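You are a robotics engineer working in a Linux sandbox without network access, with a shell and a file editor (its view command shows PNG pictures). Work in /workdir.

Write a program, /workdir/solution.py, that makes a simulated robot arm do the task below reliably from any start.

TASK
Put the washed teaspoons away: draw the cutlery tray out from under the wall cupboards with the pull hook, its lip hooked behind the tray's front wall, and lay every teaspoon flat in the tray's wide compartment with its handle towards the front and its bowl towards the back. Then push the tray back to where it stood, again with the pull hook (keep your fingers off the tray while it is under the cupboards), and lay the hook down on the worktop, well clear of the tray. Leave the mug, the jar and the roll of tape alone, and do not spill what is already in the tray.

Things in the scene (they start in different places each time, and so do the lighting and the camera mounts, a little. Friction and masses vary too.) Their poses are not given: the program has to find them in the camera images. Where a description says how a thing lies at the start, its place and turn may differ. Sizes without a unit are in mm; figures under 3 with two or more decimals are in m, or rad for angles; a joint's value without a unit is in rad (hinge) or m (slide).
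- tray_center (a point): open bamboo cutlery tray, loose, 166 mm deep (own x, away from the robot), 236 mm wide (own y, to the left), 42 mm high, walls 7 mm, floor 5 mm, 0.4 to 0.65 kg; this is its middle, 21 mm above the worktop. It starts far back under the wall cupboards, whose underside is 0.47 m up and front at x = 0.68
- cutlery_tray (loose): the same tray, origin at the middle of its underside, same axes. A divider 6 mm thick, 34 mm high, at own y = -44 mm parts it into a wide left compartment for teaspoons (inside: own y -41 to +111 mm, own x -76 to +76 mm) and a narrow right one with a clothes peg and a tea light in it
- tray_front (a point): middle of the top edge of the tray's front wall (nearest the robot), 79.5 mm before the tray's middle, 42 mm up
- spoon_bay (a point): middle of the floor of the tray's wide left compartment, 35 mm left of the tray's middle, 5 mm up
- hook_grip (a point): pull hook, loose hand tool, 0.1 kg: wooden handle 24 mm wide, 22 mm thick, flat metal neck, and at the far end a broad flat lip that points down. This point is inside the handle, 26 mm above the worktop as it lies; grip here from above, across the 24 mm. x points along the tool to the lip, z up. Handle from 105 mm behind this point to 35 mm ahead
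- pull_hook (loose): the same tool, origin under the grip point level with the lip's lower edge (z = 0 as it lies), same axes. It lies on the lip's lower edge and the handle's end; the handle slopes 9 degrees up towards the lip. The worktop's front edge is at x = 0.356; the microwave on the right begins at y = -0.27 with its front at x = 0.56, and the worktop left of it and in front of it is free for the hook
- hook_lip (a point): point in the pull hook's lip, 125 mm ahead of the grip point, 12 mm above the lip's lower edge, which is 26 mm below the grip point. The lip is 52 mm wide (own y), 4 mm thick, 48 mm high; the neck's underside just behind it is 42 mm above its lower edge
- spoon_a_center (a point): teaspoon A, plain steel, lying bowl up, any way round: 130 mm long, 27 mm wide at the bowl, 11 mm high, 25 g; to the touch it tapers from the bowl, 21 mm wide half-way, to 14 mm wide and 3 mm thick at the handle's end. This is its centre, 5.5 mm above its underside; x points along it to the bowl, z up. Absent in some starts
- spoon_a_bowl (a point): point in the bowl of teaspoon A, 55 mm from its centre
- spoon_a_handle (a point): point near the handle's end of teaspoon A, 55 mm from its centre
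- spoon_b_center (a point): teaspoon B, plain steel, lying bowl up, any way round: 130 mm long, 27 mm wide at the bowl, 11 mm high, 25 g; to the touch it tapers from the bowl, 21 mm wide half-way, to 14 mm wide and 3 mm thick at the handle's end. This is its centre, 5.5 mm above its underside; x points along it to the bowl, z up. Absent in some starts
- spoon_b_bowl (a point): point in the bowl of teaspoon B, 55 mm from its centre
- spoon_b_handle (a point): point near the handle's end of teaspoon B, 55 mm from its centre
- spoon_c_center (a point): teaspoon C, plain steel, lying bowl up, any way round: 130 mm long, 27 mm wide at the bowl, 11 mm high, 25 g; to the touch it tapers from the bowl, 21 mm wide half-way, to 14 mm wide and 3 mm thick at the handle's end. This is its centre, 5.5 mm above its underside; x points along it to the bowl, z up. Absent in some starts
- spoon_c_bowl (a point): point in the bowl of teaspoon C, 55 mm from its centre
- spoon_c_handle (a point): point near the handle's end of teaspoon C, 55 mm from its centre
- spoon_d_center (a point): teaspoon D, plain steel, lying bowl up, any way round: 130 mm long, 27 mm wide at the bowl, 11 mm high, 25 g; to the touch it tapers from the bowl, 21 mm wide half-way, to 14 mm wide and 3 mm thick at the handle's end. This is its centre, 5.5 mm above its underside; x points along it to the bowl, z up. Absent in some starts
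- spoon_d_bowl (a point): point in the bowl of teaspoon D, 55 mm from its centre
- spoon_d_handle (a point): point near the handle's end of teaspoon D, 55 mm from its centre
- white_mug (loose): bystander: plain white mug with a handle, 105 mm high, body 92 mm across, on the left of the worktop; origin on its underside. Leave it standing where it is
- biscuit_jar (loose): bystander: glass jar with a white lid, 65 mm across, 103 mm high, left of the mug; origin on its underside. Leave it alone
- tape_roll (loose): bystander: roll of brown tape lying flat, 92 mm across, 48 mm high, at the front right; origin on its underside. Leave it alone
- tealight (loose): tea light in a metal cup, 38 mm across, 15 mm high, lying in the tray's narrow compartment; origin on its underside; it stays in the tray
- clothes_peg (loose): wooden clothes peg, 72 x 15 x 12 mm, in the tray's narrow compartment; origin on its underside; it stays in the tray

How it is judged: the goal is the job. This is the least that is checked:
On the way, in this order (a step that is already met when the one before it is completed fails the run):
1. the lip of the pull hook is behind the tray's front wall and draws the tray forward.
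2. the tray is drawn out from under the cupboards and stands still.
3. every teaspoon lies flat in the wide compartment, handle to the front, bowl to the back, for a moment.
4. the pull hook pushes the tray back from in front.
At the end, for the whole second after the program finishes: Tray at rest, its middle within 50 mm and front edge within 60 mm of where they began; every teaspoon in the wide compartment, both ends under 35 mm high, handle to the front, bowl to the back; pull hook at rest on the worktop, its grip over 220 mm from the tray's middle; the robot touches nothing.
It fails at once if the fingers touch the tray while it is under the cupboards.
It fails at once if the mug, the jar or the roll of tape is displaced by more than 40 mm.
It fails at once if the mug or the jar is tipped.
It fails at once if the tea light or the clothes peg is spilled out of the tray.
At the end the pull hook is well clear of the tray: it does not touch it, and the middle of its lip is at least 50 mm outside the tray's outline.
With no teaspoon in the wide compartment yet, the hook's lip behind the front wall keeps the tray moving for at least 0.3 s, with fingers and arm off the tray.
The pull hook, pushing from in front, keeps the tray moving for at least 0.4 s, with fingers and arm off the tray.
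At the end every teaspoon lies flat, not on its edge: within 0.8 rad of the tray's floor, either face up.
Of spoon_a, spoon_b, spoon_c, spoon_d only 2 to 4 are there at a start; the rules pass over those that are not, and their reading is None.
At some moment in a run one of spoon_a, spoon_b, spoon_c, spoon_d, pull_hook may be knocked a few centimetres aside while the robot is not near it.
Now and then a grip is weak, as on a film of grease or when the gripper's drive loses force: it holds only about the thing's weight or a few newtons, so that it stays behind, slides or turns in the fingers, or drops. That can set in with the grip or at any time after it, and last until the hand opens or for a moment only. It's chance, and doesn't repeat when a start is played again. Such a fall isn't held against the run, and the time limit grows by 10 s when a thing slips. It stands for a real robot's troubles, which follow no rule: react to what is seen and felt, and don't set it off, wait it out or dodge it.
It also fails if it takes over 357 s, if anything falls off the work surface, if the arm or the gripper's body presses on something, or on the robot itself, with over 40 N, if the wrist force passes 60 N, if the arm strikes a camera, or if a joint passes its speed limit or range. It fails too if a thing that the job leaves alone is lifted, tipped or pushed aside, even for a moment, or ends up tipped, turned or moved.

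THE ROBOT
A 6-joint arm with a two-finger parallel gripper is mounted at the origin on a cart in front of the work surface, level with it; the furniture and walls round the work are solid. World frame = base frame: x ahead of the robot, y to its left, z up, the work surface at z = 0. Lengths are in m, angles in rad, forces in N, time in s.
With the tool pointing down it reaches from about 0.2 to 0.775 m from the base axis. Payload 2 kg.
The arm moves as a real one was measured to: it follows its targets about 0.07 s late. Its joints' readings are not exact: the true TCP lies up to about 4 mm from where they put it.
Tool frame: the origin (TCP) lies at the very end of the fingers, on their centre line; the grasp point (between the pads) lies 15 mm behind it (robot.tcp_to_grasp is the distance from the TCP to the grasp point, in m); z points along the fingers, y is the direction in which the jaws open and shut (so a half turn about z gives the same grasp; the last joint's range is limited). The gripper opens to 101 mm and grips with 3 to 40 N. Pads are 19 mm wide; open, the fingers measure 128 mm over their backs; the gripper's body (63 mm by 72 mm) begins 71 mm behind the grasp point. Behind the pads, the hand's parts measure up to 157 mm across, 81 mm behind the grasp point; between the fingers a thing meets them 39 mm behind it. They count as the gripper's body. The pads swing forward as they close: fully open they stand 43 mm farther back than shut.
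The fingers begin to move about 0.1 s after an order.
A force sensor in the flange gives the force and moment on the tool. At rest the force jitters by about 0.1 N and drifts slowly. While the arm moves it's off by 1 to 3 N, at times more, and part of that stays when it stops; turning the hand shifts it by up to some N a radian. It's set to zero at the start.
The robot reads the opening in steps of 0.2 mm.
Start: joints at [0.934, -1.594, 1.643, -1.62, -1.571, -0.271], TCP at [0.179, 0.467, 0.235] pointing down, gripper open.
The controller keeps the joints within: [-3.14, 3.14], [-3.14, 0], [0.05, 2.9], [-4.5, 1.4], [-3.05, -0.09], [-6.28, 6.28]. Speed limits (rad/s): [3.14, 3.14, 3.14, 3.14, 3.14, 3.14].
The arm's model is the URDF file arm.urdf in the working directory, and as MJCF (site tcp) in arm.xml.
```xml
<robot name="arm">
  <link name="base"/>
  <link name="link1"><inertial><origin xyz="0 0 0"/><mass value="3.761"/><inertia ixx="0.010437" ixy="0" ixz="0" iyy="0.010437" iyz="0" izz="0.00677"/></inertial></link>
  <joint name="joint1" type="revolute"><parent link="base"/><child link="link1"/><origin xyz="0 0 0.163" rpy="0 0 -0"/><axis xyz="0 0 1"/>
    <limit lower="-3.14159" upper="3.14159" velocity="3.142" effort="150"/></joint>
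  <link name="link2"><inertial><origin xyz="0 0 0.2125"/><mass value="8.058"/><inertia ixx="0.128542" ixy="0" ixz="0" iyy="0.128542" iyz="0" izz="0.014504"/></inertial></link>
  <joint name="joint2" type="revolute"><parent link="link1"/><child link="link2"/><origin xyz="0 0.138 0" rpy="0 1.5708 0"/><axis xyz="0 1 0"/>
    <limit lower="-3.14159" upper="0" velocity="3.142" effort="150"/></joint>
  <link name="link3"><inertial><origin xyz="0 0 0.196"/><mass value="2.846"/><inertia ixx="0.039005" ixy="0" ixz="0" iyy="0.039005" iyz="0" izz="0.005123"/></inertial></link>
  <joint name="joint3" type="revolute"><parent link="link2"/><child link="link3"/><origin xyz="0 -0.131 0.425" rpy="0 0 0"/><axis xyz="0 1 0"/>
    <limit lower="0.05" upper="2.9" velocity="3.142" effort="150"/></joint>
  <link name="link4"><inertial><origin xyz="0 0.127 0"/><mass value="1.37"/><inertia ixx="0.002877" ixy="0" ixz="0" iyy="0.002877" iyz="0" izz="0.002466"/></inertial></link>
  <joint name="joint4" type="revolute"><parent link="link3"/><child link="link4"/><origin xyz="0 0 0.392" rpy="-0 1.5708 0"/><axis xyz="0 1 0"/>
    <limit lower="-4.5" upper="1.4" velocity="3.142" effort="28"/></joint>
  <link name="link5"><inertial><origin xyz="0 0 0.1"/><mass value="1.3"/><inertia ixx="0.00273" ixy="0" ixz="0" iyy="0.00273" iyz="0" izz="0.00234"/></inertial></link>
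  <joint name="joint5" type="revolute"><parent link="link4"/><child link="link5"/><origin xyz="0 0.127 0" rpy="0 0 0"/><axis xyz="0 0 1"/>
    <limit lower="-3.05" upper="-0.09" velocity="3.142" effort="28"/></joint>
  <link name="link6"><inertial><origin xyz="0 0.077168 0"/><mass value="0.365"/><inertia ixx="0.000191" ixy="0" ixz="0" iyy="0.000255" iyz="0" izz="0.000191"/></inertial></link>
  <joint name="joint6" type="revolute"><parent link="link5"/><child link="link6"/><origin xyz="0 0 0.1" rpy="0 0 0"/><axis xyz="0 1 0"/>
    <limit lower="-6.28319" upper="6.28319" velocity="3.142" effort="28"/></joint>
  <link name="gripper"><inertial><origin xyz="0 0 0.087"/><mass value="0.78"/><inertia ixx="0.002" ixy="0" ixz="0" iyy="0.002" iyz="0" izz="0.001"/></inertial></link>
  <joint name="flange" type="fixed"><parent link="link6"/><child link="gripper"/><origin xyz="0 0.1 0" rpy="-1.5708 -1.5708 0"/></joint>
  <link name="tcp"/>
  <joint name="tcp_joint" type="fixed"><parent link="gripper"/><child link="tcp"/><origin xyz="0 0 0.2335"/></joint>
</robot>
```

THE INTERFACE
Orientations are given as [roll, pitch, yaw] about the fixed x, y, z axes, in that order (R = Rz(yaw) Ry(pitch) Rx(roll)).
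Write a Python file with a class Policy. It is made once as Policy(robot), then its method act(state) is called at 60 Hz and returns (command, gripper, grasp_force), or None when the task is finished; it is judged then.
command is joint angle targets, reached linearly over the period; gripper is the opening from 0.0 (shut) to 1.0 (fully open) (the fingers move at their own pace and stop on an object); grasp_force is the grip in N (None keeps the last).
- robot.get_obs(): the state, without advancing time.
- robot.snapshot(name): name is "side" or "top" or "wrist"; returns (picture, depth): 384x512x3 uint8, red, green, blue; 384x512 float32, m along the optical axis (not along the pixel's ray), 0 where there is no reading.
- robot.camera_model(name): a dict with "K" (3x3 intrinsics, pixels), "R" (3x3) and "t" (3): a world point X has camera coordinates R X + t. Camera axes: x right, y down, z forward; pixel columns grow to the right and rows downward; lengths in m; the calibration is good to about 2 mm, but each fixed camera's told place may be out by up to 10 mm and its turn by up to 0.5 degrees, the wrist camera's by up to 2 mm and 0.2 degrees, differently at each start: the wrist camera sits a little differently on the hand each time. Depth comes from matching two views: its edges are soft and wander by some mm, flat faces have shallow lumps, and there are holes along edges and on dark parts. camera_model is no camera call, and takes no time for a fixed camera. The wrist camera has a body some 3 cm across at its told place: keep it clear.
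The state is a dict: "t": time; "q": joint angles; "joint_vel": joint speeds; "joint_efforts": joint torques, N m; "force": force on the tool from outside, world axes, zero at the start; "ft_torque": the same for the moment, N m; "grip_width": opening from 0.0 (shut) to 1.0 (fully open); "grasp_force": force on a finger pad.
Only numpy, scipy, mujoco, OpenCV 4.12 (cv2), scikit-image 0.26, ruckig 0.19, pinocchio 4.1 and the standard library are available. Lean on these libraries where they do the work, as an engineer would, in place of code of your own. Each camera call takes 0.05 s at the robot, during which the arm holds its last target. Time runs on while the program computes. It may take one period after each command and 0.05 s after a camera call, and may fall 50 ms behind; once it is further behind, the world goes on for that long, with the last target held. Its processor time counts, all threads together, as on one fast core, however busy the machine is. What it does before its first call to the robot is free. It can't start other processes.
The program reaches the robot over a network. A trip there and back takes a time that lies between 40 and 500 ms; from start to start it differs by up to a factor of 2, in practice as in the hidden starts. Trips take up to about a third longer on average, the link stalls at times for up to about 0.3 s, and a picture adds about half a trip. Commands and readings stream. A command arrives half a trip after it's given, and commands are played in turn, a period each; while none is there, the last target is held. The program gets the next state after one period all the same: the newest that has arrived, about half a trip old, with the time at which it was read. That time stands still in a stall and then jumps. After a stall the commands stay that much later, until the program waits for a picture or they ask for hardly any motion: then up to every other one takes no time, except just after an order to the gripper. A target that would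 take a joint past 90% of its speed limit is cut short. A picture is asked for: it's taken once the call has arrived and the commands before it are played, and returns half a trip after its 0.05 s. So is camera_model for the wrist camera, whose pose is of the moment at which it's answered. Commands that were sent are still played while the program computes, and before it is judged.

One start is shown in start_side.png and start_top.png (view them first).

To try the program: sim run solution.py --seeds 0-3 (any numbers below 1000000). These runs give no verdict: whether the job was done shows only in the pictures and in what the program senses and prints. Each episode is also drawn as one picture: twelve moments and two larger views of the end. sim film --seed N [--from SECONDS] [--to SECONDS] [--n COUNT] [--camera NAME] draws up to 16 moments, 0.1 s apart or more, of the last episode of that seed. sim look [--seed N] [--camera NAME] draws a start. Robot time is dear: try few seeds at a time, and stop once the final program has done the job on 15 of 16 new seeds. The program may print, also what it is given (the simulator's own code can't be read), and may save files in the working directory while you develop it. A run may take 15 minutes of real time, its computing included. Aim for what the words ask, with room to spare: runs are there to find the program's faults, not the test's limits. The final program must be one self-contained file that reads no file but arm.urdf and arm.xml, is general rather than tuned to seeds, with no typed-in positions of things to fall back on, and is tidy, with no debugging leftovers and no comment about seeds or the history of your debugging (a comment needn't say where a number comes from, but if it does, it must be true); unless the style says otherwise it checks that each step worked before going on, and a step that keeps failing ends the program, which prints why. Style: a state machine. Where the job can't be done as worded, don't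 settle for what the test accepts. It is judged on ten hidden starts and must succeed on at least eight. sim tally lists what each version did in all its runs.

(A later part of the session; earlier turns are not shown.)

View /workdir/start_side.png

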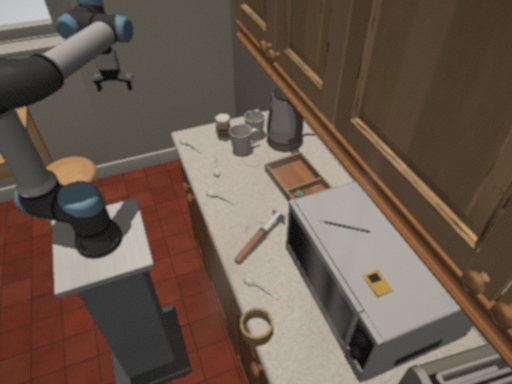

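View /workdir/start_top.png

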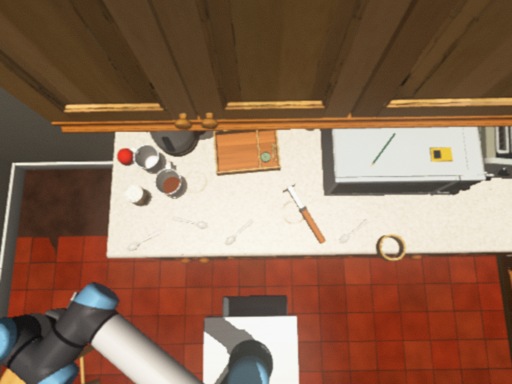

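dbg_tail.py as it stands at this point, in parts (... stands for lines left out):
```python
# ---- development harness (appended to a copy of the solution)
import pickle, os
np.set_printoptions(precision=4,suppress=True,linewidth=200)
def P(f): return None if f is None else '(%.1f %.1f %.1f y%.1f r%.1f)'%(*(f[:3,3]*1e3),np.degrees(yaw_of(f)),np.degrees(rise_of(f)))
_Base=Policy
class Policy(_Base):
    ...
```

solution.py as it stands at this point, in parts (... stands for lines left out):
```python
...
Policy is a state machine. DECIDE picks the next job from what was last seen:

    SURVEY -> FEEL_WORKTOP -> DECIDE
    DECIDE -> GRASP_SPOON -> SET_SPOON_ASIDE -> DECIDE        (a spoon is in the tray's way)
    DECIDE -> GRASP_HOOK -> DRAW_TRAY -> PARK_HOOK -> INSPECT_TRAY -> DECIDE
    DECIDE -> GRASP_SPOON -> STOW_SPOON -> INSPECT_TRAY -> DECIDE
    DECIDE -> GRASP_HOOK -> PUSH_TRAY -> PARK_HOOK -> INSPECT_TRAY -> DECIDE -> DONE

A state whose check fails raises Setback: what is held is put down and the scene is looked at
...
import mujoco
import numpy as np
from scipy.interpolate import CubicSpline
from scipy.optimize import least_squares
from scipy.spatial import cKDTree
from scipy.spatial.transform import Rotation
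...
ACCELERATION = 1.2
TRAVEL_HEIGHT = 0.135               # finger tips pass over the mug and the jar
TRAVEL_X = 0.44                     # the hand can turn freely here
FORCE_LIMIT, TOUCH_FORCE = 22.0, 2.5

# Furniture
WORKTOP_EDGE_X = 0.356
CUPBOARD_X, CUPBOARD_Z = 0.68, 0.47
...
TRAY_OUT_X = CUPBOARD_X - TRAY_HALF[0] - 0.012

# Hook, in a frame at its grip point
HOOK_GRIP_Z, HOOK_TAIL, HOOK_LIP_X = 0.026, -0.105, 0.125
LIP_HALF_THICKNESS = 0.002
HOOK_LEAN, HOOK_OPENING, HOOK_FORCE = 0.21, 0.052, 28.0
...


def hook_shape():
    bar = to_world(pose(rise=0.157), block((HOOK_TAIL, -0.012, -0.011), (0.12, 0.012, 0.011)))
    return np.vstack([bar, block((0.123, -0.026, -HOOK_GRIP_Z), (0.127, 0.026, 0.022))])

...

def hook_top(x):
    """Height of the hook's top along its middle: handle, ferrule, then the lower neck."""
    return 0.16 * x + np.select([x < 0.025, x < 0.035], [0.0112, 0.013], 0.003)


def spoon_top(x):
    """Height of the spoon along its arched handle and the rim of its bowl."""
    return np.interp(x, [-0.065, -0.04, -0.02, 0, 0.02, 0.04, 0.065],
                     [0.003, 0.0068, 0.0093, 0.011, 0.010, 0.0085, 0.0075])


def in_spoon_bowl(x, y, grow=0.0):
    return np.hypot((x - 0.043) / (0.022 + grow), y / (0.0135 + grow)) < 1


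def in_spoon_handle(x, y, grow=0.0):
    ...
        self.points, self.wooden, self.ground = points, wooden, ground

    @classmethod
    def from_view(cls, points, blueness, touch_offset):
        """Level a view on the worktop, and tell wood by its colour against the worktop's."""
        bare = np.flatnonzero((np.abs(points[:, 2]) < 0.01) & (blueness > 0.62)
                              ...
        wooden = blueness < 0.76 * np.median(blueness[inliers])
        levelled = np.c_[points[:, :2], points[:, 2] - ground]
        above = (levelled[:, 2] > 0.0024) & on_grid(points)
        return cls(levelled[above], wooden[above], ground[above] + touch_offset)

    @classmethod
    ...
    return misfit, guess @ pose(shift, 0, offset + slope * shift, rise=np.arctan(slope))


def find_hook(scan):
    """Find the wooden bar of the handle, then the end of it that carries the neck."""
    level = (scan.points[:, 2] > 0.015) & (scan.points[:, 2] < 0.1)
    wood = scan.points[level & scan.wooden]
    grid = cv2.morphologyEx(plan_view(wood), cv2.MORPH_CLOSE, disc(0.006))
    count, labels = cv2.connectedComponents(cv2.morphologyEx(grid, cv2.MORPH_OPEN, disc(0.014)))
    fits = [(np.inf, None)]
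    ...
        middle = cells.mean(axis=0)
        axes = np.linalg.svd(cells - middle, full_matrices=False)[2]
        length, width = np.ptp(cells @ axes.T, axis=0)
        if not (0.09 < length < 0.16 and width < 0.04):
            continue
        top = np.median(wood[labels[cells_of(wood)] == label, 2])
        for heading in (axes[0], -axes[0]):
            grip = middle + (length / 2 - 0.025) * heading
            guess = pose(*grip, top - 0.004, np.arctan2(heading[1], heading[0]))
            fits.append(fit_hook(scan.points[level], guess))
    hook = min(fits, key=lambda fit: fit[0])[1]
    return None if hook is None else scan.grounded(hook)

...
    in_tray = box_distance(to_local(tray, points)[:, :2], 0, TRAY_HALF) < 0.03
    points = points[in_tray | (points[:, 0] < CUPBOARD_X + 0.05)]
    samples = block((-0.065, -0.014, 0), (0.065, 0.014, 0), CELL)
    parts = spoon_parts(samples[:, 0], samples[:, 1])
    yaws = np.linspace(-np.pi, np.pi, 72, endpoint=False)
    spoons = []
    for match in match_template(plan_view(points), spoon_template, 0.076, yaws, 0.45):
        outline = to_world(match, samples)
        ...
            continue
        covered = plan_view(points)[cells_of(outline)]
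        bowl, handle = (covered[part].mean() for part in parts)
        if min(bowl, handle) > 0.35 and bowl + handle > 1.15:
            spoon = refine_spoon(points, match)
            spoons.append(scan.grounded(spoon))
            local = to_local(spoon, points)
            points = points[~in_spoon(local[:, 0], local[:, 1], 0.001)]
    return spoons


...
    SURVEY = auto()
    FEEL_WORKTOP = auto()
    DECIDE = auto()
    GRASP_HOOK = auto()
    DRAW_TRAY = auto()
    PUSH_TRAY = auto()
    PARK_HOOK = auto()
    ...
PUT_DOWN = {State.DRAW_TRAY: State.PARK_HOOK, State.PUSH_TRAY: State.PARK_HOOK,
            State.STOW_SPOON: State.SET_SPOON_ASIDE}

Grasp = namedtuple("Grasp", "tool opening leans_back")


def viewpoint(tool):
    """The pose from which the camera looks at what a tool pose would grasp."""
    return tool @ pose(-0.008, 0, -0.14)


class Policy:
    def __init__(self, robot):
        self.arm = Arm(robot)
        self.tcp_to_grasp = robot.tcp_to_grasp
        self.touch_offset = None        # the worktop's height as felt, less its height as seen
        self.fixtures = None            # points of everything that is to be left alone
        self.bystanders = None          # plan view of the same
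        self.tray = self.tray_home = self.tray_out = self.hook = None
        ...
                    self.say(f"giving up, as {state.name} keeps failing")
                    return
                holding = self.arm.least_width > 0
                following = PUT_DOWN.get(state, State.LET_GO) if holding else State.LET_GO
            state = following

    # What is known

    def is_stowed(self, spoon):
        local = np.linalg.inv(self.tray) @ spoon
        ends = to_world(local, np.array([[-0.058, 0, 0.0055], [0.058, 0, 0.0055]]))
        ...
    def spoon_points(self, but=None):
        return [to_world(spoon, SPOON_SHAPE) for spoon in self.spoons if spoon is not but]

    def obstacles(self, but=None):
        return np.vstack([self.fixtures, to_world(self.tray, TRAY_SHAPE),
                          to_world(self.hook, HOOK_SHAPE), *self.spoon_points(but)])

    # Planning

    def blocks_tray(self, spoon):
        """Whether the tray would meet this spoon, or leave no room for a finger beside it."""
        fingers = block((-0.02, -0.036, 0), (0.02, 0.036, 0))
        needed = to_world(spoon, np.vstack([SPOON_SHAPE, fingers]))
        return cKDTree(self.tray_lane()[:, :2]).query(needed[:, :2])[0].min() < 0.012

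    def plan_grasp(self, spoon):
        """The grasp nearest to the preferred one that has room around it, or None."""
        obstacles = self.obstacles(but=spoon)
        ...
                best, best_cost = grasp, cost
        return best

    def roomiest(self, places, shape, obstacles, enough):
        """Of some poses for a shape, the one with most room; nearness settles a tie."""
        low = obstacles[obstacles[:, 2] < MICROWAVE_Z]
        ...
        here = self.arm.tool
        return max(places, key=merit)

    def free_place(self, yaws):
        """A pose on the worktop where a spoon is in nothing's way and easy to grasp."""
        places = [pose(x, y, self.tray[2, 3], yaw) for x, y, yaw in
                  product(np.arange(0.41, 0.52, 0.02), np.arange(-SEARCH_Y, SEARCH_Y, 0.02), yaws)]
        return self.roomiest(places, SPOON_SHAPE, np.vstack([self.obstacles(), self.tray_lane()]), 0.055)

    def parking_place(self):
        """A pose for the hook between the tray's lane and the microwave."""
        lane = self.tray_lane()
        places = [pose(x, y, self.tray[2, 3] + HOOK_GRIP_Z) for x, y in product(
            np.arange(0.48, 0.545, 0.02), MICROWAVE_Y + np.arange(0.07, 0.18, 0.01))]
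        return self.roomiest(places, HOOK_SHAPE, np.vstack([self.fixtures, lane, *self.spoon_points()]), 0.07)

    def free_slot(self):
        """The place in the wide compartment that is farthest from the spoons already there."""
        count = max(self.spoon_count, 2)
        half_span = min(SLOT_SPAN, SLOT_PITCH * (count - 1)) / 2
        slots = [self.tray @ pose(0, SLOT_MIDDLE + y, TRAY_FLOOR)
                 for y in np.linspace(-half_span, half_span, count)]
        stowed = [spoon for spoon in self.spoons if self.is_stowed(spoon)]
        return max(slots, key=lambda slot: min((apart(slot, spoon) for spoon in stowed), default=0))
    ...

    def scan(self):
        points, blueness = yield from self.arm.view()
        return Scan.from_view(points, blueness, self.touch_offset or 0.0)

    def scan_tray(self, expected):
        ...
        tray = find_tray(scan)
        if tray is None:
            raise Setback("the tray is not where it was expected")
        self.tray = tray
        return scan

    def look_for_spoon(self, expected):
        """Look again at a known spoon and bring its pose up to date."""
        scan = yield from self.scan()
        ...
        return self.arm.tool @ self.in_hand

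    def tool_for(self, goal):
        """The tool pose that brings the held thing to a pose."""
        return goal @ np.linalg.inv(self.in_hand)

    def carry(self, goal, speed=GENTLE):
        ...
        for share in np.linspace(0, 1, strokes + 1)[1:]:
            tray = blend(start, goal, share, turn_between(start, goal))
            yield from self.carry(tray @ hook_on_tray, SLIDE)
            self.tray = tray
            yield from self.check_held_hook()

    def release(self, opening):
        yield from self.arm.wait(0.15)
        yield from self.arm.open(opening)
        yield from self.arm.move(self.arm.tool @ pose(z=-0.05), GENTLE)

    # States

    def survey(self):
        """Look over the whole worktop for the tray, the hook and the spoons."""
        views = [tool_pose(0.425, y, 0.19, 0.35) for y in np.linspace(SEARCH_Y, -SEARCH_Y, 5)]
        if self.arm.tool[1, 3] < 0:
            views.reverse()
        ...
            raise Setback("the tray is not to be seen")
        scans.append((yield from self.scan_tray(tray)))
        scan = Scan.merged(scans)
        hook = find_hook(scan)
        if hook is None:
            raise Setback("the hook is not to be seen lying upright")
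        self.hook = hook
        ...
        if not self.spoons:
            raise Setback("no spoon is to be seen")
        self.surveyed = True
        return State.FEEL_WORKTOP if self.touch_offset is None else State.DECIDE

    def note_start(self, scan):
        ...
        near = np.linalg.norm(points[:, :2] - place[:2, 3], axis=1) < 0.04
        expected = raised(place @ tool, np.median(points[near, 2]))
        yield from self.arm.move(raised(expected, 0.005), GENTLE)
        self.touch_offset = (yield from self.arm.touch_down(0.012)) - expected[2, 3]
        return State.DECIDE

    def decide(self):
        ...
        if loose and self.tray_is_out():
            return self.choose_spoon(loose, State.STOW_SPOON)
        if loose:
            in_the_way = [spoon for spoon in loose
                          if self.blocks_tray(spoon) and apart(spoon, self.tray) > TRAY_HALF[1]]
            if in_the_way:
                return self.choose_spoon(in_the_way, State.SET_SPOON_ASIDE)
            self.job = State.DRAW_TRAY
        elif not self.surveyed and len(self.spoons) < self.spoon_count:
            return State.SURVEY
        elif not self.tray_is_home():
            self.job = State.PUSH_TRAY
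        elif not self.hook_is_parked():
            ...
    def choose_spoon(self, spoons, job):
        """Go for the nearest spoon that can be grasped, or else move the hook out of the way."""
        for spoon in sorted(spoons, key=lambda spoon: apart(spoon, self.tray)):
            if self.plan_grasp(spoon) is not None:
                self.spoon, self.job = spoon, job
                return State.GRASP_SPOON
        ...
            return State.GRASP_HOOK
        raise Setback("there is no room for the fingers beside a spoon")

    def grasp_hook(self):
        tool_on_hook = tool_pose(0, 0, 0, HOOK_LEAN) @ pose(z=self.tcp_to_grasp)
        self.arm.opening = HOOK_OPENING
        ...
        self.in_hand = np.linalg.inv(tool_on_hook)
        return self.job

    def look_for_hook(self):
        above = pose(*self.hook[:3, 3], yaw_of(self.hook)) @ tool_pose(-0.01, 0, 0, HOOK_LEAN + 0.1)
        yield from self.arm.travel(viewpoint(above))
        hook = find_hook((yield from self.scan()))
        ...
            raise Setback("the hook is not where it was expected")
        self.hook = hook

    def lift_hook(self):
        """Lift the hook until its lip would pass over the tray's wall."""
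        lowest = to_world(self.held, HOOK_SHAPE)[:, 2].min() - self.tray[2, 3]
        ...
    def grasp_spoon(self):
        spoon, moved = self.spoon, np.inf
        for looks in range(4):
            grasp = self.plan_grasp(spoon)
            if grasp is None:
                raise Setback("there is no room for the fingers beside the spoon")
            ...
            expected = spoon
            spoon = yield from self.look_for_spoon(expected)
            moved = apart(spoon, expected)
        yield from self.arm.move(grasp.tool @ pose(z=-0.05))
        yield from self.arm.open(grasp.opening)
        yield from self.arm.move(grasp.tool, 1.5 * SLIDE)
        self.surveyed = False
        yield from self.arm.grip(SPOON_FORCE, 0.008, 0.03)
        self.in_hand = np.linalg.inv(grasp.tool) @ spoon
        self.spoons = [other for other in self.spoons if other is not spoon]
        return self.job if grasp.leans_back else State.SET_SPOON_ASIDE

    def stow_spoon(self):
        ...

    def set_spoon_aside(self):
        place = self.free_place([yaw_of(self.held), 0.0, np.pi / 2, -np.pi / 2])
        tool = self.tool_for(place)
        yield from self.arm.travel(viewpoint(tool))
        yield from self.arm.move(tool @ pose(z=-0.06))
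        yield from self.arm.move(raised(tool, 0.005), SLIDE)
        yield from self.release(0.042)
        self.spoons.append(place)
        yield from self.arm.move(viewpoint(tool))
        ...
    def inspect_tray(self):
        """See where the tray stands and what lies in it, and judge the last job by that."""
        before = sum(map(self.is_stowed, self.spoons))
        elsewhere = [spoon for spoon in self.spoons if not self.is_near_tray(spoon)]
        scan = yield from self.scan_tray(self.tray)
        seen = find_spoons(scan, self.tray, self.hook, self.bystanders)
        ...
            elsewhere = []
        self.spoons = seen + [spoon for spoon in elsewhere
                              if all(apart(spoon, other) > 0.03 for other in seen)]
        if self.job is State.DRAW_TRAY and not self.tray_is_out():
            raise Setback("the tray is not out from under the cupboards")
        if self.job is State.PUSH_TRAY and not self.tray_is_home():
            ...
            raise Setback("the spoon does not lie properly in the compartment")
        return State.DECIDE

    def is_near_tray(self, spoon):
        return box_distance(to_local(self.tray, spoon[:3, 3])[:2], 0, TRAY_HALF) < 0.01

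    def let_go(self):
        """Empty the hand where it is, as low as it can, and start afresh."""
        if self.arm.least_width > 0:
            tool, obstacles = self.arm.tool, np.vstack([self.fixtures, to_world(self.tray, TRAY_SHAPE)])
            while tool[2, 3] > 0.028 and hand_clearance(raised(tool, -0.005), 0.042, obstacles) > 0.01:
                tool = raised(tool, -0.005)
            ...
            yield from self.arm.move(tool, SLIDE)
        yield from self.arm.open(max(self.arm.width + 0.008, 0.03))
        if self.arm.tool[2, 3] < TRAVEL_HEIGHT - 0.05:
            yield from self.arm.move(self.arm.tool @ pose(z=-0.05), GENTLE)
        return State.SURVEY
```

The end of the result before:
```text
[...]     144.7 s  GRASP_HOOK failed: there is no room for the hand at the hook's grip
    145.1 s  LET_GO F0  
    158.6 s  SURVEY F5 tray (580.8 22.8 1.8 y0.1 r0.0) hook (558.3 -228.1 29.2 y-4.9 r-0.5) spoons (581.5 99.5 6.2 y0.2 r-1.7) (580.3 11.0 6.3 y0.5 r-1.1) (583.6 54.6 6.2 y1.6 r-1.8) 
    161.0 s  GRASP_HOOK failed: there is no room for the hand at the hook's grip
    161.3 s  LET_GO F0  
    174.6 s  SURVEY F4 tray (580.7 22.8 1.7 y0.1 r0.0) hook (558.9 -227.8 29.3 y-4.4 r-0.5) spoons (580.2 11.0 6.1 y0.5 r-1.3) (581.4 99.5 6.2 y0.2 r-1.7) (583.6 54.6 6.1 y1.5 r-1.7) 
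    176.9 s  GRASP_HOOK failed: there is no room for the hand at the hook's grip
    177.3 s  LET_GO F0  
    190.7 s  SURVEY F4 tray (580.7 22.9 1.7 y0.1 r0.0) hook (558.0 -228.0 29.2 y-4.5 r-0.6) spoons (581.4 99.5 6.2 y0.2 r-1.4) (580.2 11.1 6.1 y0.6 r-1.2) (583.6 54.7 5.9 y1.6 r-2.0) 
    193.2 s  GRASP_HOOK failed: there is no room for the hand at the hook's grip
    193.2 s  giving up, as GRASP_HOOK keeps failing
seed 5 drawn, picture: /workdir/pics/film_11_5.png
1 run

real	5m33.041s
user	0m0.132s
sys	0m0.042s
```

```bash
cd /workdir; cat > off.py <<'E'
import pickle,glob,sys
from solution import *
np.set_printoptions(precision=4,suppress=True,linewidth=200)
def P(f): return None if f is None else '(%.1f %.1f %.1f y%.1f r%.1f)'%(*(f[:3,3]*1e3),np.degrees(yaw_of(f)),np.degrees(rise_of(f)))
def load(s): return [pickle.load(open(f,'rb')) for f in sorted(glob.glob(f'data/r{s}/*.pkl'))]
def view(o):
    class A:
        tool=o['tool'];mount=o['mount'];intrinsics=o['K'];width=o['w']
        def wait(s,t): return []
        def snapshot(s,n): return o['im'],o['d']
        def get_obs(s): pass
        def sense(s,x): pass
        def tare(s): pass
    a=A(); a.robot=a
    try: next(Arm.view(a))
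    except StopIteration as e: return e.value
def scan(o): return Scan.from_view(*view(o))
def sheet(os_,n=4):
    ims=[]
    for o in os_:
        i=o['im'][...,::-1].copy(); cv2.putText(i,'%.1f %s'%(o['t'],o['st']),(5,375),0,.6,(0,255,0),2); ims.append(i)
    while len(ims)%n: ims.append(0*ims[0])
    cv2.imwrite('m.png',np.vstack([np.hstack(ims[i:i+n]) for i in range(0,len(ims),n)]))
if __name__=='__main__':
    sheet([o for o in load(sys.argv[1]) if float(sys.argv[2])<=o['t']<=float(sys.argv[3])])
E
cat > ed.py <<'E'
def edit(*pairs,f='solution.py'):
    s=open(f).read()
    for a,b in zip(pairs[::2],pairs[1::2]):
        if isinstance(a,tuple):
            i=s.index(a[0]); j=s.index(a[1],i); s=s[:i]+b+s[j:]
        else:
            assert s.count(a)==1,(s.count(a),a); s=s.replace(a,b)
    open(f,'w').write(s)
E
python - <<'E'
from ed import edit
edit("blueness, touch_offset):","blueness):","ground[above] + touch_offset","ground[above]",
"Scan.from_view(points, blueness, self.touch_offset or 0.0)","Scan.from_view(points, blueness)")
from off import *
sh=[];prof=[]
for s in (2,3,4,5):
  for o in load(s):
    if o['st'] in('INSPECT_TRAY','GRASP_SPOON'):
        sc=scan(o); sp=find_spoons(sc,o['tray'],o['hook'],o['by'])
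        if o['st']=='INSPECT_TRAY' and s<4: print(s,o['t'],*map(P,sp)); sh.append(o)
        if o['st']=='GRASP_SPOON':
          for p in sp:
            if abs(rise_of(p))<1e-6:
              l=to_local(pose(*p[:2,3],0,yaw_of(p)),sc.points); x,z=side_profile(l[in_spoon(l[:,0],l[:,1],.004)],.06)
              if len(x)==39: prof.append(z); X=x
print(np.c_[X,np.median(prof,0)].T*1e3)
sheet(sh+[o for o in load(3) if 116<o['t']<132][:4])
E
```

View /workdir/m.png

```text
2 68.3 (428.1 2.1 2.7 y90.8 r0.0) (584.9 -137.2 36.2 y5.5 r6.2)
2 84.6917 (581.3 -3.5 7.1 y-0.1 r-1.5) (574.8 -138.0 34.3 y-175.7 r-11.4)
2 102.85 (581.8 84.8 7.2 y-0.1 r-1.9) (581.4 -3.5 7.2 y-0.0 r-1.5) (572.9 -138.5 33.7 y-175.8 r-11.8)
2 153.525 (581.4 40.4 7.0 y0.1 r-2.0) (581.7 84.7 7.7 y-0.1 r-1.2) (581.2 -3.5 7.2 y-0.0 r-1.3)
3 54.3833 (543.5 -144.1 33.0 y168.4 r-12.5)
3 69.425 (580.1 -17.8 7.2 y0.3 r-2.0) (559.5 -146.9 36.1 y-8.7 r5.5)
3 98.2333 (581.8 69.8 7.9 y0.9 r-1.9) (579.7 -17.7 7.5 y0.4 r-1.5) (541.4 -143.9 32.3 y168.9 r-13.1)
3 114.5833 (579.9 -17.8 7.2 y0.4 r-2.1) (580.9 26.1 7.8 y0.8 r-1.9) (582.0 69.9 8.1 y0.7 r-1.6) (561.4 -147.3 36.3 y-8.6 r4.6)
[[-58.5    -55.5    -52.5    -49.5    -46.5    -43.5    -40.5    -37.5    -34.5    -31.5    -28.5    -25.5    -22.5    -19.5    -16.5    -13.5    -10.5     -7.5     -4.5     -1.5      1.5
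    4.5      7.5     10.5     13.5     16.5     19.5     22.5     25.5     28.5     31.5     34.5     37.5     40.5     43.5     46.5     49.5     52.5     55.5   ]
 [  4.2856   4.6429   5.0411   5.4875   5.999    6.4696   6.8754   7.3262   7.6168   7.9927   8.2962   8.7763   9.22     9.5125   9.9498  10.1866  10.3353  10.5734  10.7275  10.9066  10.9765
   10.9899  11.0103  10.8678  10.5512  10.0709   9.5097   8.6482   6.917    5.9367   5.2419   4.9869   4.9989   5.019    5.0124   4.9558   5.0318   5.2529   5.7699]]
```

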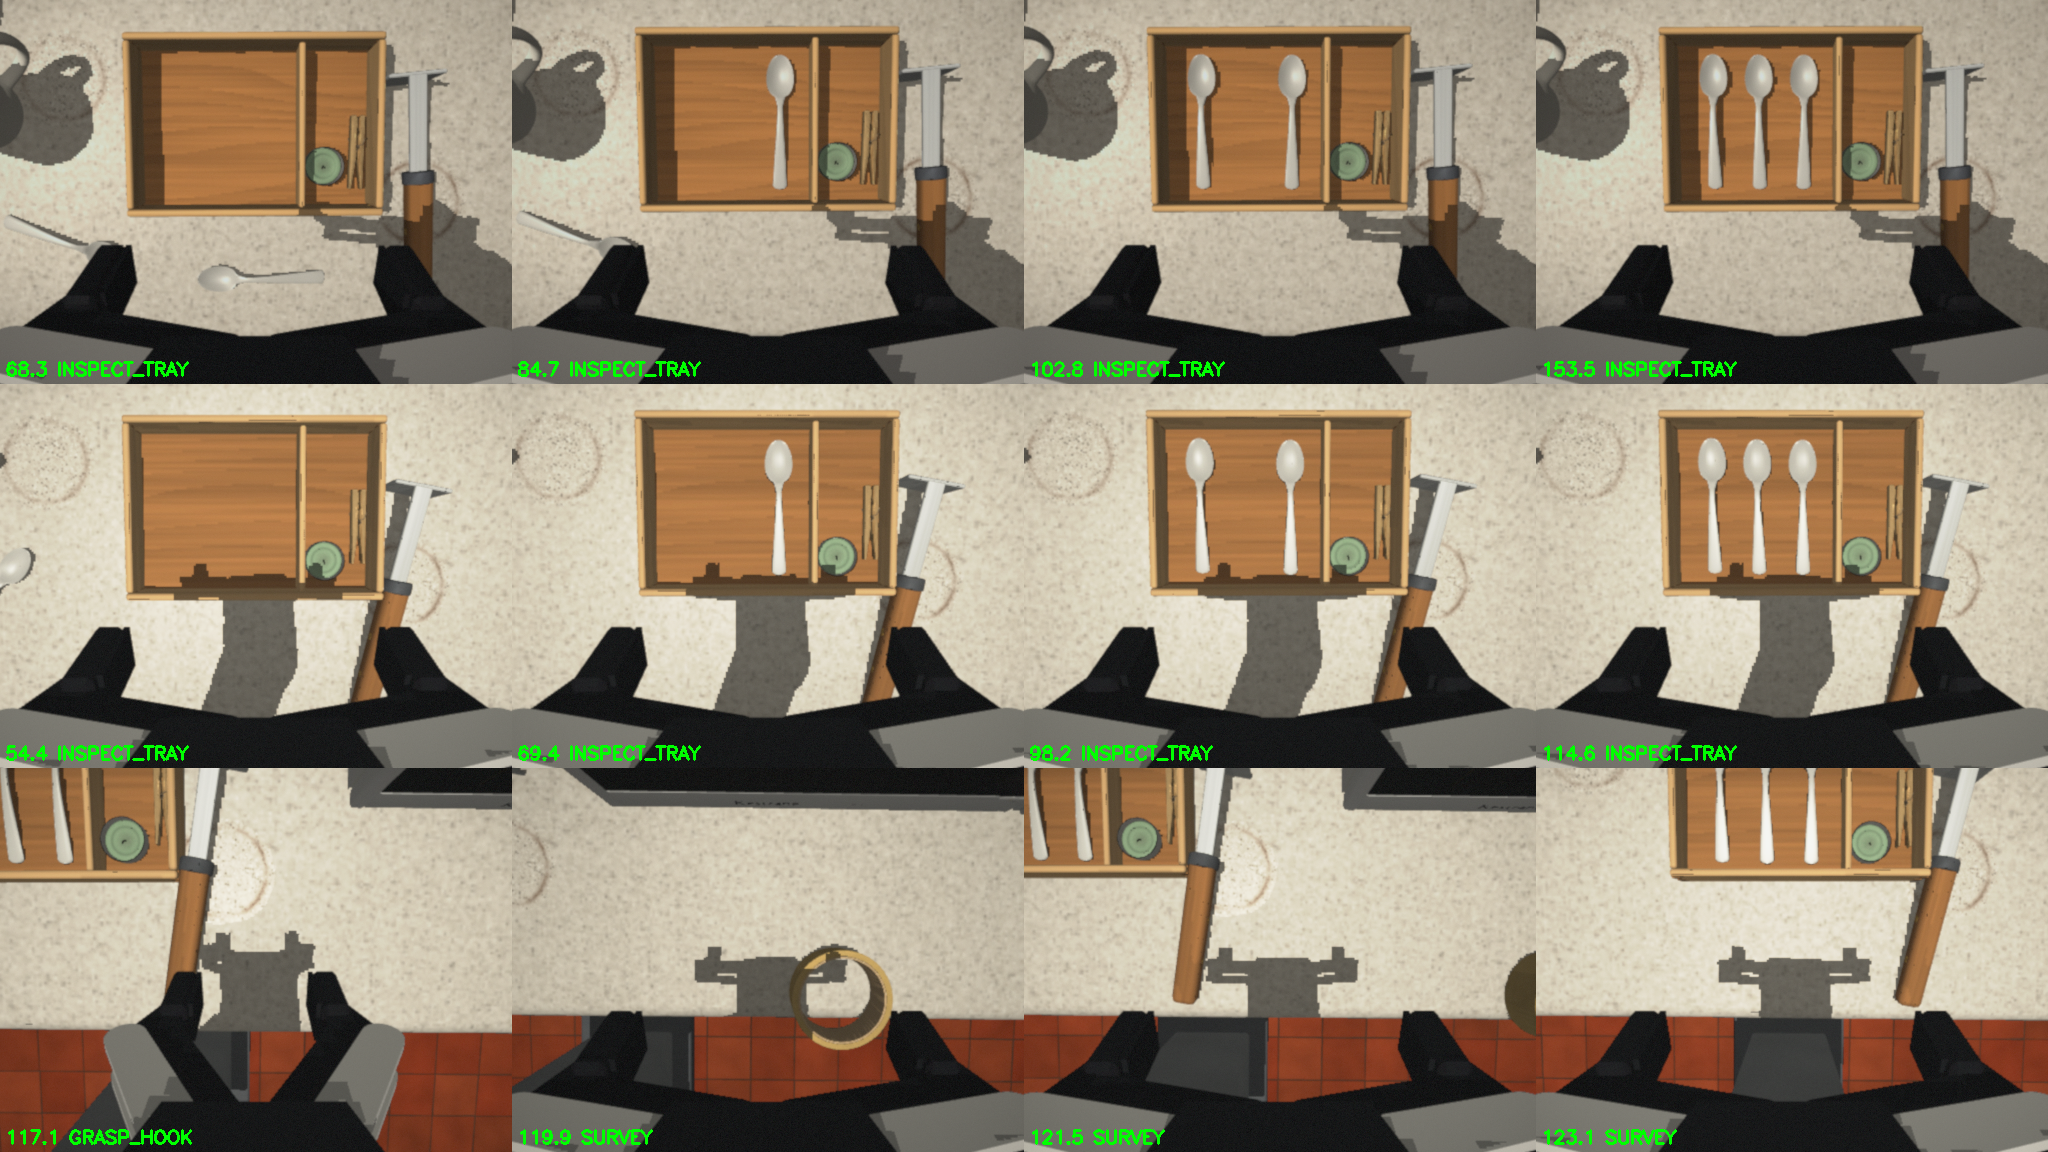

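```bash
cd /workdir; python - <<'E'
from ed import edit
edit(
"""    DECIDE -> GRASP_HOOK -> DRAW_TRAY""","""    DECIDE -> INSPECT_LANE -> GRASP_HOOK -> DRAW_TRAY""",
"""    DECIDE -> GRASP_HOOK -> PUSH_TRAY""","""    DECIDE -> SURVEY -> DECIDE                                (is any spoon left over?)
    DECIDE -> GRASP_HOOK -> PUSH_TRAY""",
"import least_squares","import least_squares, linear_sum_assignment",
("    return np.interp(x, [-0.065, -0.04,","\n\ndef in_spoon_bowl"),"""    return np.interp(x, [-0.065, -0.04, -0.016, 0.008, 0.021, 0.03, 0.05, 0.065],
                     [0.0035, 0.0069, 0.01, 0.0111, 0.0094, 0.0051, 0.005, 0.0065])
""",
"arched handle and the rim of its bowl","arched handle and the sides of its bowl",
"def find_hook(scan):","def find_hook(scan, tray):",
"""    level = (scan.points[:, 2] > 0.015) & (scan.points[:, 2] < 0.1)
    wood = scan.points[level & scan.wooden]
""","""    height = scan.points[:, 2]
    of_tray = (scan.wooden & (height < TRAY_HEIGHT + 0.004)
               & (box_distance(to_local(tray, scan.points)[:, :2], 0, TRAY_HALF) < 0.004))
    level = (height > 0.015) & (height < 0.1) & ~of_tray
    wood = scan.points[level & scan.wooden]
""",
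"0.09 < length < 0.16","0.06 < length < 0.16",
"""            fits.append(fit_hook(scan.points[level], guess))
""","""            neck = box_distance(to_local(guess, steel)[:, :2], (0.06, 0), (0.025, 0.008)) < 0
            if neck.sum() > 50:
                fits.append(fit_hook(scan.points[level], guess))
""",
"    wood = scan.points[level & scan.wooden]\n","    wood, steel = scan.points[level & scan.wooden], scan.points[level & ~scan.wooden]\n",
("        if min(bowl, handle) > 0.35","    return spoons"),"""        if min(bowl, handle) < 0.35 or bowl + handle < 1.15:
            continue
        spoon = refine_spoon(points, match)
        if spoon[2, 3] > 0.02 and covered[beside_neck].mean() > 0.35:
            continue
        spoons.append(scan.grounded(spoon))
        local = to_local(spoon, points)
        points = points[~in_spoon(local[:, 0], local[:, 1], 0.001)]
""",
"""    parts = spoon_parts(samples[:, 0], samples[:, 1])
""","""    parts = spoon_parts(samples[:, 0], samples[:, 1])
    beside_neck = box_distance(np.abs(samples[:, :2]), (0, 0.007), (0.016, 0.0025)) < 0
""",
"    GRASP_HOOK = auto()\n","    INSPECT_LANE = auto()\n    GRASP_HOOK = auto()\n",
'Grasp = namedtuple("Grasp", "tool opening leans_back")','''# A grasp that is not handy only serves to move the thing to where it can be grasped better.
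Grasp = namedtuple("Grasp", "cost tool opening handy")''',
"\n\nclass Policy:",'''

def best_grasp(grasps, obstacles):
    """The grasp of least cost, counting want of room as a cost, or None if none has room."""
    obstacles = obstacles[np.linalg.norm(obstacles[:, :2] - grasps[0].tool[:2, 3], axis=1) < 0.35]
    best, best_cost = None, np.inf
    for grasp in sorted(grasps, key=lambda grasp: grasp.cost):
        if grasp.cost >= best_cost:
            break
        room = AMPLE_ROOM
        for tool in (grasp.tool, backed_off(grasp.tool), viewpoint(grasp.tool), raised(grasp.tool, 0.05)):
            if room > LEAST_ROOM:
                room = min(room, hand_clearance(tool, grasp.opening, obstacles))
        cost = grasp.cost + 400 * (AMPLE_ROOM - room)
        if room > LEAST_ROOM and cost < best_cost:
            best, best_cost = grasp, cost
    return best


class Policy:''',
"def viewpoint(tool):",'''def backed_off(tool):
    return tool @ pose(z=-0.05)


def viewpoint(tool):''',
"FORCE_LIMIT, TOUCH_FORCE = 22.0, 2.5\n","FORCE_LIMIT, TOUCH_FORCE = 22.0, 2.5\nLEAST_ROOM, AMPLE_ROOM = 0.0015, 0.012\n",
"        self.touch_offset = None        # the worktop's height as felt, less its height as seen\n","        self.calibrated = False         # the camera's heights agree with the sense of touch\n",
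"self.touch_offset is None else State.DECIDE","not self.calibrated else State.DECIDE",
"""        self.touch_offset = (yield from self.arm.touch_down(0.012)) - expected[2, 3]
""","""        error = (yield from self.arm.touch_down(0.012)) - expected[2, 3]
        self.arm.mount = pose(z=-error) @ self.arm.mount
        self.tray, self.tray_home, self.tray_out = (
            raised(tray, error) for tray in (self.tray, self.tray_home, self.tray_out))
        self.calibrated = True
""",
("    def plan_grasp(self, spoon):","    def roomiest"),'''    def plan_spoon_grasp(self, spoon):
        grasps = []
        for shift, lean, opening, flipped in product(
                (0, -0.012, 0.012, -0.026, 0.026, 0.037, -0.042, -0.058),
                (SPOON_LEAN, 0.4, 0.6, -0.15, -0.4), (0.042, 0.033), (False, True)):
            slant = lean + rise_of(spoon)
            tips = 0.001 + PAD_HALF_WIDTH * abs(np.sin(lean)) - tip_setback(0.02)
            tool = spoon @ tool_pose(SPOON_BALANCE_X + shift, 0, tips, lean, flipped)
            handy = 0 < lean < 0.5 and abs(shift) < 0.03
            cost = (60 * abs(shift) + 3 * abs(slant - SPOON_LEAN) + 80 * (0.042 - opening)
                    + 0.1 * abs(turn_between(self.arm.tool, tool)) + 0.5 * flipped + 2 * (not handy))
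            grasps.append(Grasp(cost, tool, opening, handy))
        return best_grasp(grasps, self.obstacles(but=spoon))

    def plan_hook_grasp(self):
        grasps = []
        for shift, lean, opening in product((0, -0.012, 0.012, -0.024, -0.036, -0.05),
                                            (HOOK_LEAN, 0.45), (HOOK_OPENING, 0.036)):
            tool = (self.hook @ tool_pose(shift, 0, HOOK_SLOPE * shift, lean)
                    @ pose(z=self.tcp_to_grasp))
            cost = 60 * abs(shift) + 3 * lean + 60 * (HOOK_OPENING - opening)
            grasps.append(Grasp(cost, tool, opening, abs(shift) < 0.02))
        return best_grasp(grasps, np.vstack([self.solids(), *self.spoon_points()]))

''',
"""        return np.vstack([self.fixtures, to_world(self.tray, TRAY_SHAPE),
                          to_world(self.hook, HOOK_SHAPE), *self.spoon_points(but)])
""","""        return np.vstack([self.solids(), to_world(self.hook, HOOK_SHAPE), *self.spoon_points(but)])
""",
"    def obstacles(self","""    def solids(self):
        return np.vstack([self.fixtures, to_world(self.tray, TRAY_SHAPE)])

    def obstacles(self""",
"HOOK_GRIP_Z, HOOK_TAIL, HOOK_LIP_X = 0.026, -0.105, 0.125","HOOK_GRIP_Z, HOOK_TAIL, HOOK_LIP_X, HOOK_SLOPE = 0.026, -0.105, 0.125, 0.153",
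"rise=0.157","rise=HOOK_SLOPE","return 0.16 * x +","return HOOK_SLOPE * x +",
("    def roomiest","    def free_slot"),'''    def free_place(self, yaws):
        """A pose on the worktop, near if possible, where a spoon has plenty of room."""
        places = [pose(x, y, self.tray[2, 3], yaw) for x, y, yaw in
                  product(np.arange(0.41, 0.52, 0.02), np.arange(-SEARCH_Y, SEARCH_Y, 0.02), yaws)]
        room = room_at(places, SPOON_SHAPE, np.vstack([self.obstacles(), self.tray_lane()]), 0.07)
        here = self.arm.tool
        return places[np.argmax(room - [0.01 * apart(place, here) for place in places])]

    def parking_place(self):
        """A pose for the hook between the tray's lane and the microwave, its grip before both."""
        places = [pose(x, y, self.tray[2, 3] + HOOK_GRIP_Z) for x, y in product(
            WORKTOP_EDGE_X - HOOK_TAIL + np.array([0.016, 0.04, 0.065]),
            MICROWAVE_Y + np.arange(0.06, 0.18, 0.005))]
        room = room_at(places, HOOK_SHAPE, np.vstack([self.fixtures, self.tray_lane()]), 0.06)
        spoon_room = room_at(places, HOOK_SHAPE, np.vstack([self.fixtures, *self.spoon_points()]), 0.035)
        merit = room + spoon_room - (room < 0.022) - [0.1 * place[0, 3] for place in places]
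        return places[np.argmax(merit)]

''',
"\n\nclass Policy:",'''

def room_at(places, shape, obstacles, ample):
    """The room, up to ample, that a shape has from obstacles and the edge at each place."""
    low = obstacles[obstacles[:, 2] < MICROWAVE_Z]
    tree = cKDTree(thinned(low * [1, 1, 0], 0.005)[:, :2])
    outline = thinned(shape * [1, 1, 0], 0.008)
    xy = np.array([to_world(place, outline)[:, :2] for place in places])
    room = np.minimum(tree.query(xy, distance_upper_bound=ample)[0], 4 * (xy[..., 0] - WORKTOP_EDGE_X))
    return np.minimum(room.min(axis=1), ample)


class Policy:''',
("    def look_for_spoon","    @property\n    def held"),'''    def spoons_in(self, scan):
        """The spoons in a scan. The hook is sought first, lest its neck be taken for one."""
        hook = find_hook(scan, self.tray)
        if hook is not None:
            self.hook = hook
        return find_spoons(scan, self.tray, self.hook, self.bystanders)

    def update_spoons(self, seen):
        """Pair sightings with the known spoons; returns the indices of those seen again."""
        distances = np.reshape([[apart(old, new) for new in seen] for old in self.spoons],
                               (len(self.spoons), len(seen)))
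        pairs = {old: new for old, new in zip(*linear_sum_assignment(np.minimum(distances, 0.09)))
                 if distances[old, new] < 0.09}
        self.spoons = ([seen[pairs[i]] if i in pairs else old for i, old in enumerate(self.spoons)]
                       + [new for i, new in enumerate(seen) if i not in pairs.values()])
        return set(pairs)

    def look_for_spoon(self, expected):
        """Look again at a known spoon, and return its pose."""
        index = [spoon is expected for spoon in self.spoons].index(True)
        if index not in self.update_spoons(self.spoons_in((yield from self.scan()))):
            raise Setback("the spoon is not where it was expected")
        return self.spoons[index]

    def look_for_hook(self):
        above = pose(*self.hook[:3, 3], yaw_of(self.hook)) @ tool_pose(-0.025, 0, 0.01, HOOK_LEAN + 0.1)
        yield from self.arm.travel(viewpoint(above))
        hook = find_hook((yield from self.scan()), self.tray)
        if hook is None:
            raise Setback("the hook is not where it was expected")
        self.hook = hook

''',
("    def look_for_hook(self):\n        above = pose(*self.hook[:3, 3], yaw_of(self.hook)) @ tool_pose(-0.01","    def lift_hook"),"",
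"        hook = find_hook(scan)\n","        hook = find_hook(scan, self.tray)\n",
'''to a pose."""
        return goal @ np.linalg.inv(self.in_hand)''','''to a pose, fingers clear of the worktop."""
        return no_lower_than(goal @ np.linalg.inv(self.in_hand), self.tray[2, 3] + 0.004)''',
"        yield from self.arm.open(opening)\n        yield from self.arm.move(self.arm.tool @ pose(z=-0.05), GENTLE)","        yield from self.arm.open(opening)\n        yield from self.arm.move(backed_off(self.arm.tool), GENTLE)",
("        if loose:\n            in_the_way","        elif not self.tray_is_home"),'''        if loose and self.spoons_in_lane():
            return self.choose_spoon(self.spoons_in_lane(), State.SET_SPOON_ASIDE)
        if loose:
            return State.INSPECT_LANE
        if not self.surveyed:
            return State.SURVEY
''',
"        elif not self.tray_is_home","        if not self.tray_is_home",
("    def blocks_tray","    def plan_spoon_grasp"),'''    def spoons_in_lane(self):
        """The spoons that the tray would meet, or leave without room for a finger."""
        needed = np.vstack([SPOON_SHAPE, block((-0.02, -0.036, 0), (0.02, 0.036, 0))])
        lane = cKDTree(self.tray_lane()[:, :2])
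        return [spoon for spoon in self.spoons if not self.is_on_tray(spoon)
                and lane.query(to_world(spoon, needed)[:, :2], distance_upper_bound=0.012)[0].min() < 0.012]

''',
("    def is_near_tray","    def let_go"),"",
"    def is_stowed(","""    def is_on_tray(self, spoon):
        return box_distance(to_local(self.tray, spoon[:3, 3])[:2], 0, TRAY_HALF) < 0

    def is_stowed(""",
"if self.plan_grasp(spoon) is","if self.plan_spoon_grasp(spoon) is","grasp = self.plan_grasp(spoon)","grasp = self.plan_spoon_grasp(spoon)",
("    def grasp_hook","    def lift_hook"),'''    def inspect_lane(self):
        """Make sure that no spoon has come to lie in the tray's way."""
        self.arm.opening = MAX_OPENING
        yield from self.arm.travel(survey_pose(self.tray_out[1, 3]))
        self.update_spoons(self.spoons_in((yield from self.scan())))
        self.job = State.DRAW_TRAY
        return State.DECIDE if self.spoons_in_lane() else State.GRASP_HOOK

    def grasp_hook(self):
        self.arm.opening = HOOK_OPENING
        for _ in range(3):
            expected = self.hook
            yield from self.look_for_hook()
            if apart(self.hook, expected) < 0.02:
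                break
        grasp = self.plan_hook_grasp()
        if grasp is None:
            raise Setback("there is no room for the fingers beside the hook's handle")
        yield from self.reach(grasp)
        yield from self.arm.grip(HOOK_FORCE, 0.02, 0.03)
        self.in_hand = np.linalg.inv(grasp.tool) @ self.hook
        if not grasp.handy:
            self.job = State.PARK_HOOK
        return self.job

''',
"""        yield from self.arm.move(grasp.tool @ pose(z=-0.05))
        yield from self.arm.open(grasp.opening)
        yield from self.arm.move(grasp.tool, 1.5 * SLIDE)
""","        yield from self.reach(grasp)\n",
"    def release(self","""    def reach(self, grasp):
        self.arm.opening = grasp.opening
        yield from self.arm.move(backed_off(grasp.tool))
        yield from self.arm.open(grasp.opening)
        yield from self.arm.move(grasp.tool, 1.5 * SLIDE)

    def release(self""",
"        return self.job if grasp.leans_back else State.SET_SPOON_ASIDE","        return self.job if grasp.handy else State.SET_SPOON_ASIDE",
"[tool_pose(0.425, y, 0.19, 0.35) for y","[survey_pose(y) for y",
"def backed_off(tool):",'''def survey_pose(y):
    """The pose from which the camera sees the front part of the worktop around y."""
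    return tool_pose(WORKTOP_EDGE_X + 0.07, y, 0.19, 0.35)


def backed_off(tool):''',
"""        yield from self.arm.move(tool @ pose(z=-0.06))
        yield from self.arm.move(raised(tool, 0.005), SLIDE)
""","""        yield from self.arm.move(backed_off(tool))
        yield from self.arm.move(tool, SLIDE)
""",
"tool = self.tool_for(place)","tool = self.tool_for(raised(place, 0.004))",
("        elsewhere = [spoon for spoon in self.spoons if not self.is_near","        if self.job is State.DRAW_TRAY"),'''        self.spoons = [spoon for spoon in self.spoons if not self.is_on_tray(spoon)]
        seen = self.spoons_in((yield from self.scan_tray(self.tray)))
        self.update_spoons([spoon for spoon in seen if not self.is_on_tray(spoon)])
        self.spoons += filter(self.is_on_tray, seen)
''',
"            self.tray = tray\n            yield from self.check","""            self.spoons = [tray @ np.linalg.inv(self.tray) @ spoon if self.is_on_tray(spoon) else spoon
                           for spoon in self.spoons]
            self.tray = tray
            yield from self.check""",
"self.arm.tool, np.vstack([self.fixtures, to_world(self.tray, TRAY_SHAPE)])","self.arm.tool, self.solids()",
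"            yield from self.arm.move(self.arm.tool @ pose(z=-0.05), GENTLE)","            yield from self.arm.move(backed_off(self.arm.tool), GENTLE)",
"                following = PUT_DOWN.get(","                following = self.job = PUT_DOWN.get(",
)
E
cat > chk.py <<'E'
from off import *
for s in sys.argv[1:]:
  for o in load(s):
    if o['tray'] is not None and o['st'] in('INSPECT_TRAY','GRASP_SPOON','GRASP_HOOK','SURVEY') and o['t']<140:
        sc=scan(o); h=find_hook(sc,o['tray']); sp=find_spoons(sc,o['tray'],o['hook'],o['by'])
        if h is not None or any(p[2,3]>.012 for p in sp) or o['st']=='GRASP_HOOK': print(s,round(o['t']),o['st'],P(h),[P(p) for p in sp if p[2,3]>.012])
E
python chk.py 2 3 5
```

```text
2 46 GRASP_HOOK (513.6 -154.3 30.8 y2.8 r-0.1) []
2 68 INSPECT_TRAY (505.4 -144.5 30.2 y7.9 r-0.2) []
2 85 INSPECT_TRAY (505.2 -145.5 30.3 y5.4 r-0.0) []
2 103 INSPECT_TRAY (503.9 -145.9 30.1 y5.3 r-0.1) []
2 105 GRASP_SPOON (506.2 -147.6 30.5 y5.4 r-0.1) ['(541.6 -100.4 24.7 y83.8 r-18.2)']
2 107 GRASP_SPOON (508.1 -146.9 31.3 y5.8 r-0.2) ['(541.8 -99.8 25.4 y85.2 r-17.8)']
2 112 SURVEY (508.0 -148.6 30.8 y5.8 r-0.2) ['(541.8 -101.2 25.3 y83.5 r-17.6)']
2 114 SURVEY (505.9 -147.0 30.1 y4.8 r-0.2) []
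2 115 SURVEY (506.6 -146.6 30.3 y5.2 r-0.2) ['(541.2 -100.6 24.9 y84.3 r-18.2)']
2 122 SURVEY (504.8 -144.2 30.2 y8.1 r-0.2) []
3 33 GRASP_HOOK (514.1 -141.5 31.3 y34.6 r-0.1) []
3 54 INSPECT_TRAY None ['(519.6 -113.4 26.9 y70.3 r-20.7)']
3 98 INSPECT_TRAY None ['(519.5 -113.4 26.8 y69.7 r-20.9)']
3 117 GRASP_HOOK (483.2 -136.4 31.5 y-10.8 r-0.2) ['(523.4 -111.3 26.8 y70.4 r-20.6)']
3 122 SURVEY (483.1 -136.4 31.3 y-10.7 r-0.1) ['(523.4 -111.3 26.4 y70.2 r-20.2)']
3 123 SURVEY (481.1 -134.1 30.0 y-10.9 r-0.2) ['(519.7 -113.4 26.6 y68.2 r-20.8)']
3 125 SURVEY (482.3 -134.4 31.0 y-10.7 r-0.2) []
3 131 SURVEY None ['(519.6 -113.4 26.8 y70.2 r-21.2)']
3 140 SURVEY (484.4 -136.4 31.5 y-10.5 r-0.1) []
5 42 GRASP_HOOK (505.0 -102.6 29.1 y20.9 r-0.2) []
5 102 GRASP_SPOON (559.2 -228.3 30.3 y-5.1 r-0.1) []
5 127 GRASP_HOOK (557.9 -228.1 29.5 y-5.5 r-0.2) []
5 128 GRASP_HOOK (557.5 -228.0 29.6 y-4.6 r-0.2) []
5 134 SURVEY (554.5 -225.3 27.9 y-2.6 r-0.1) []
5 136 SURVEY (557.0 -226.4 28.9 y-4.2 r-0.2) []
```

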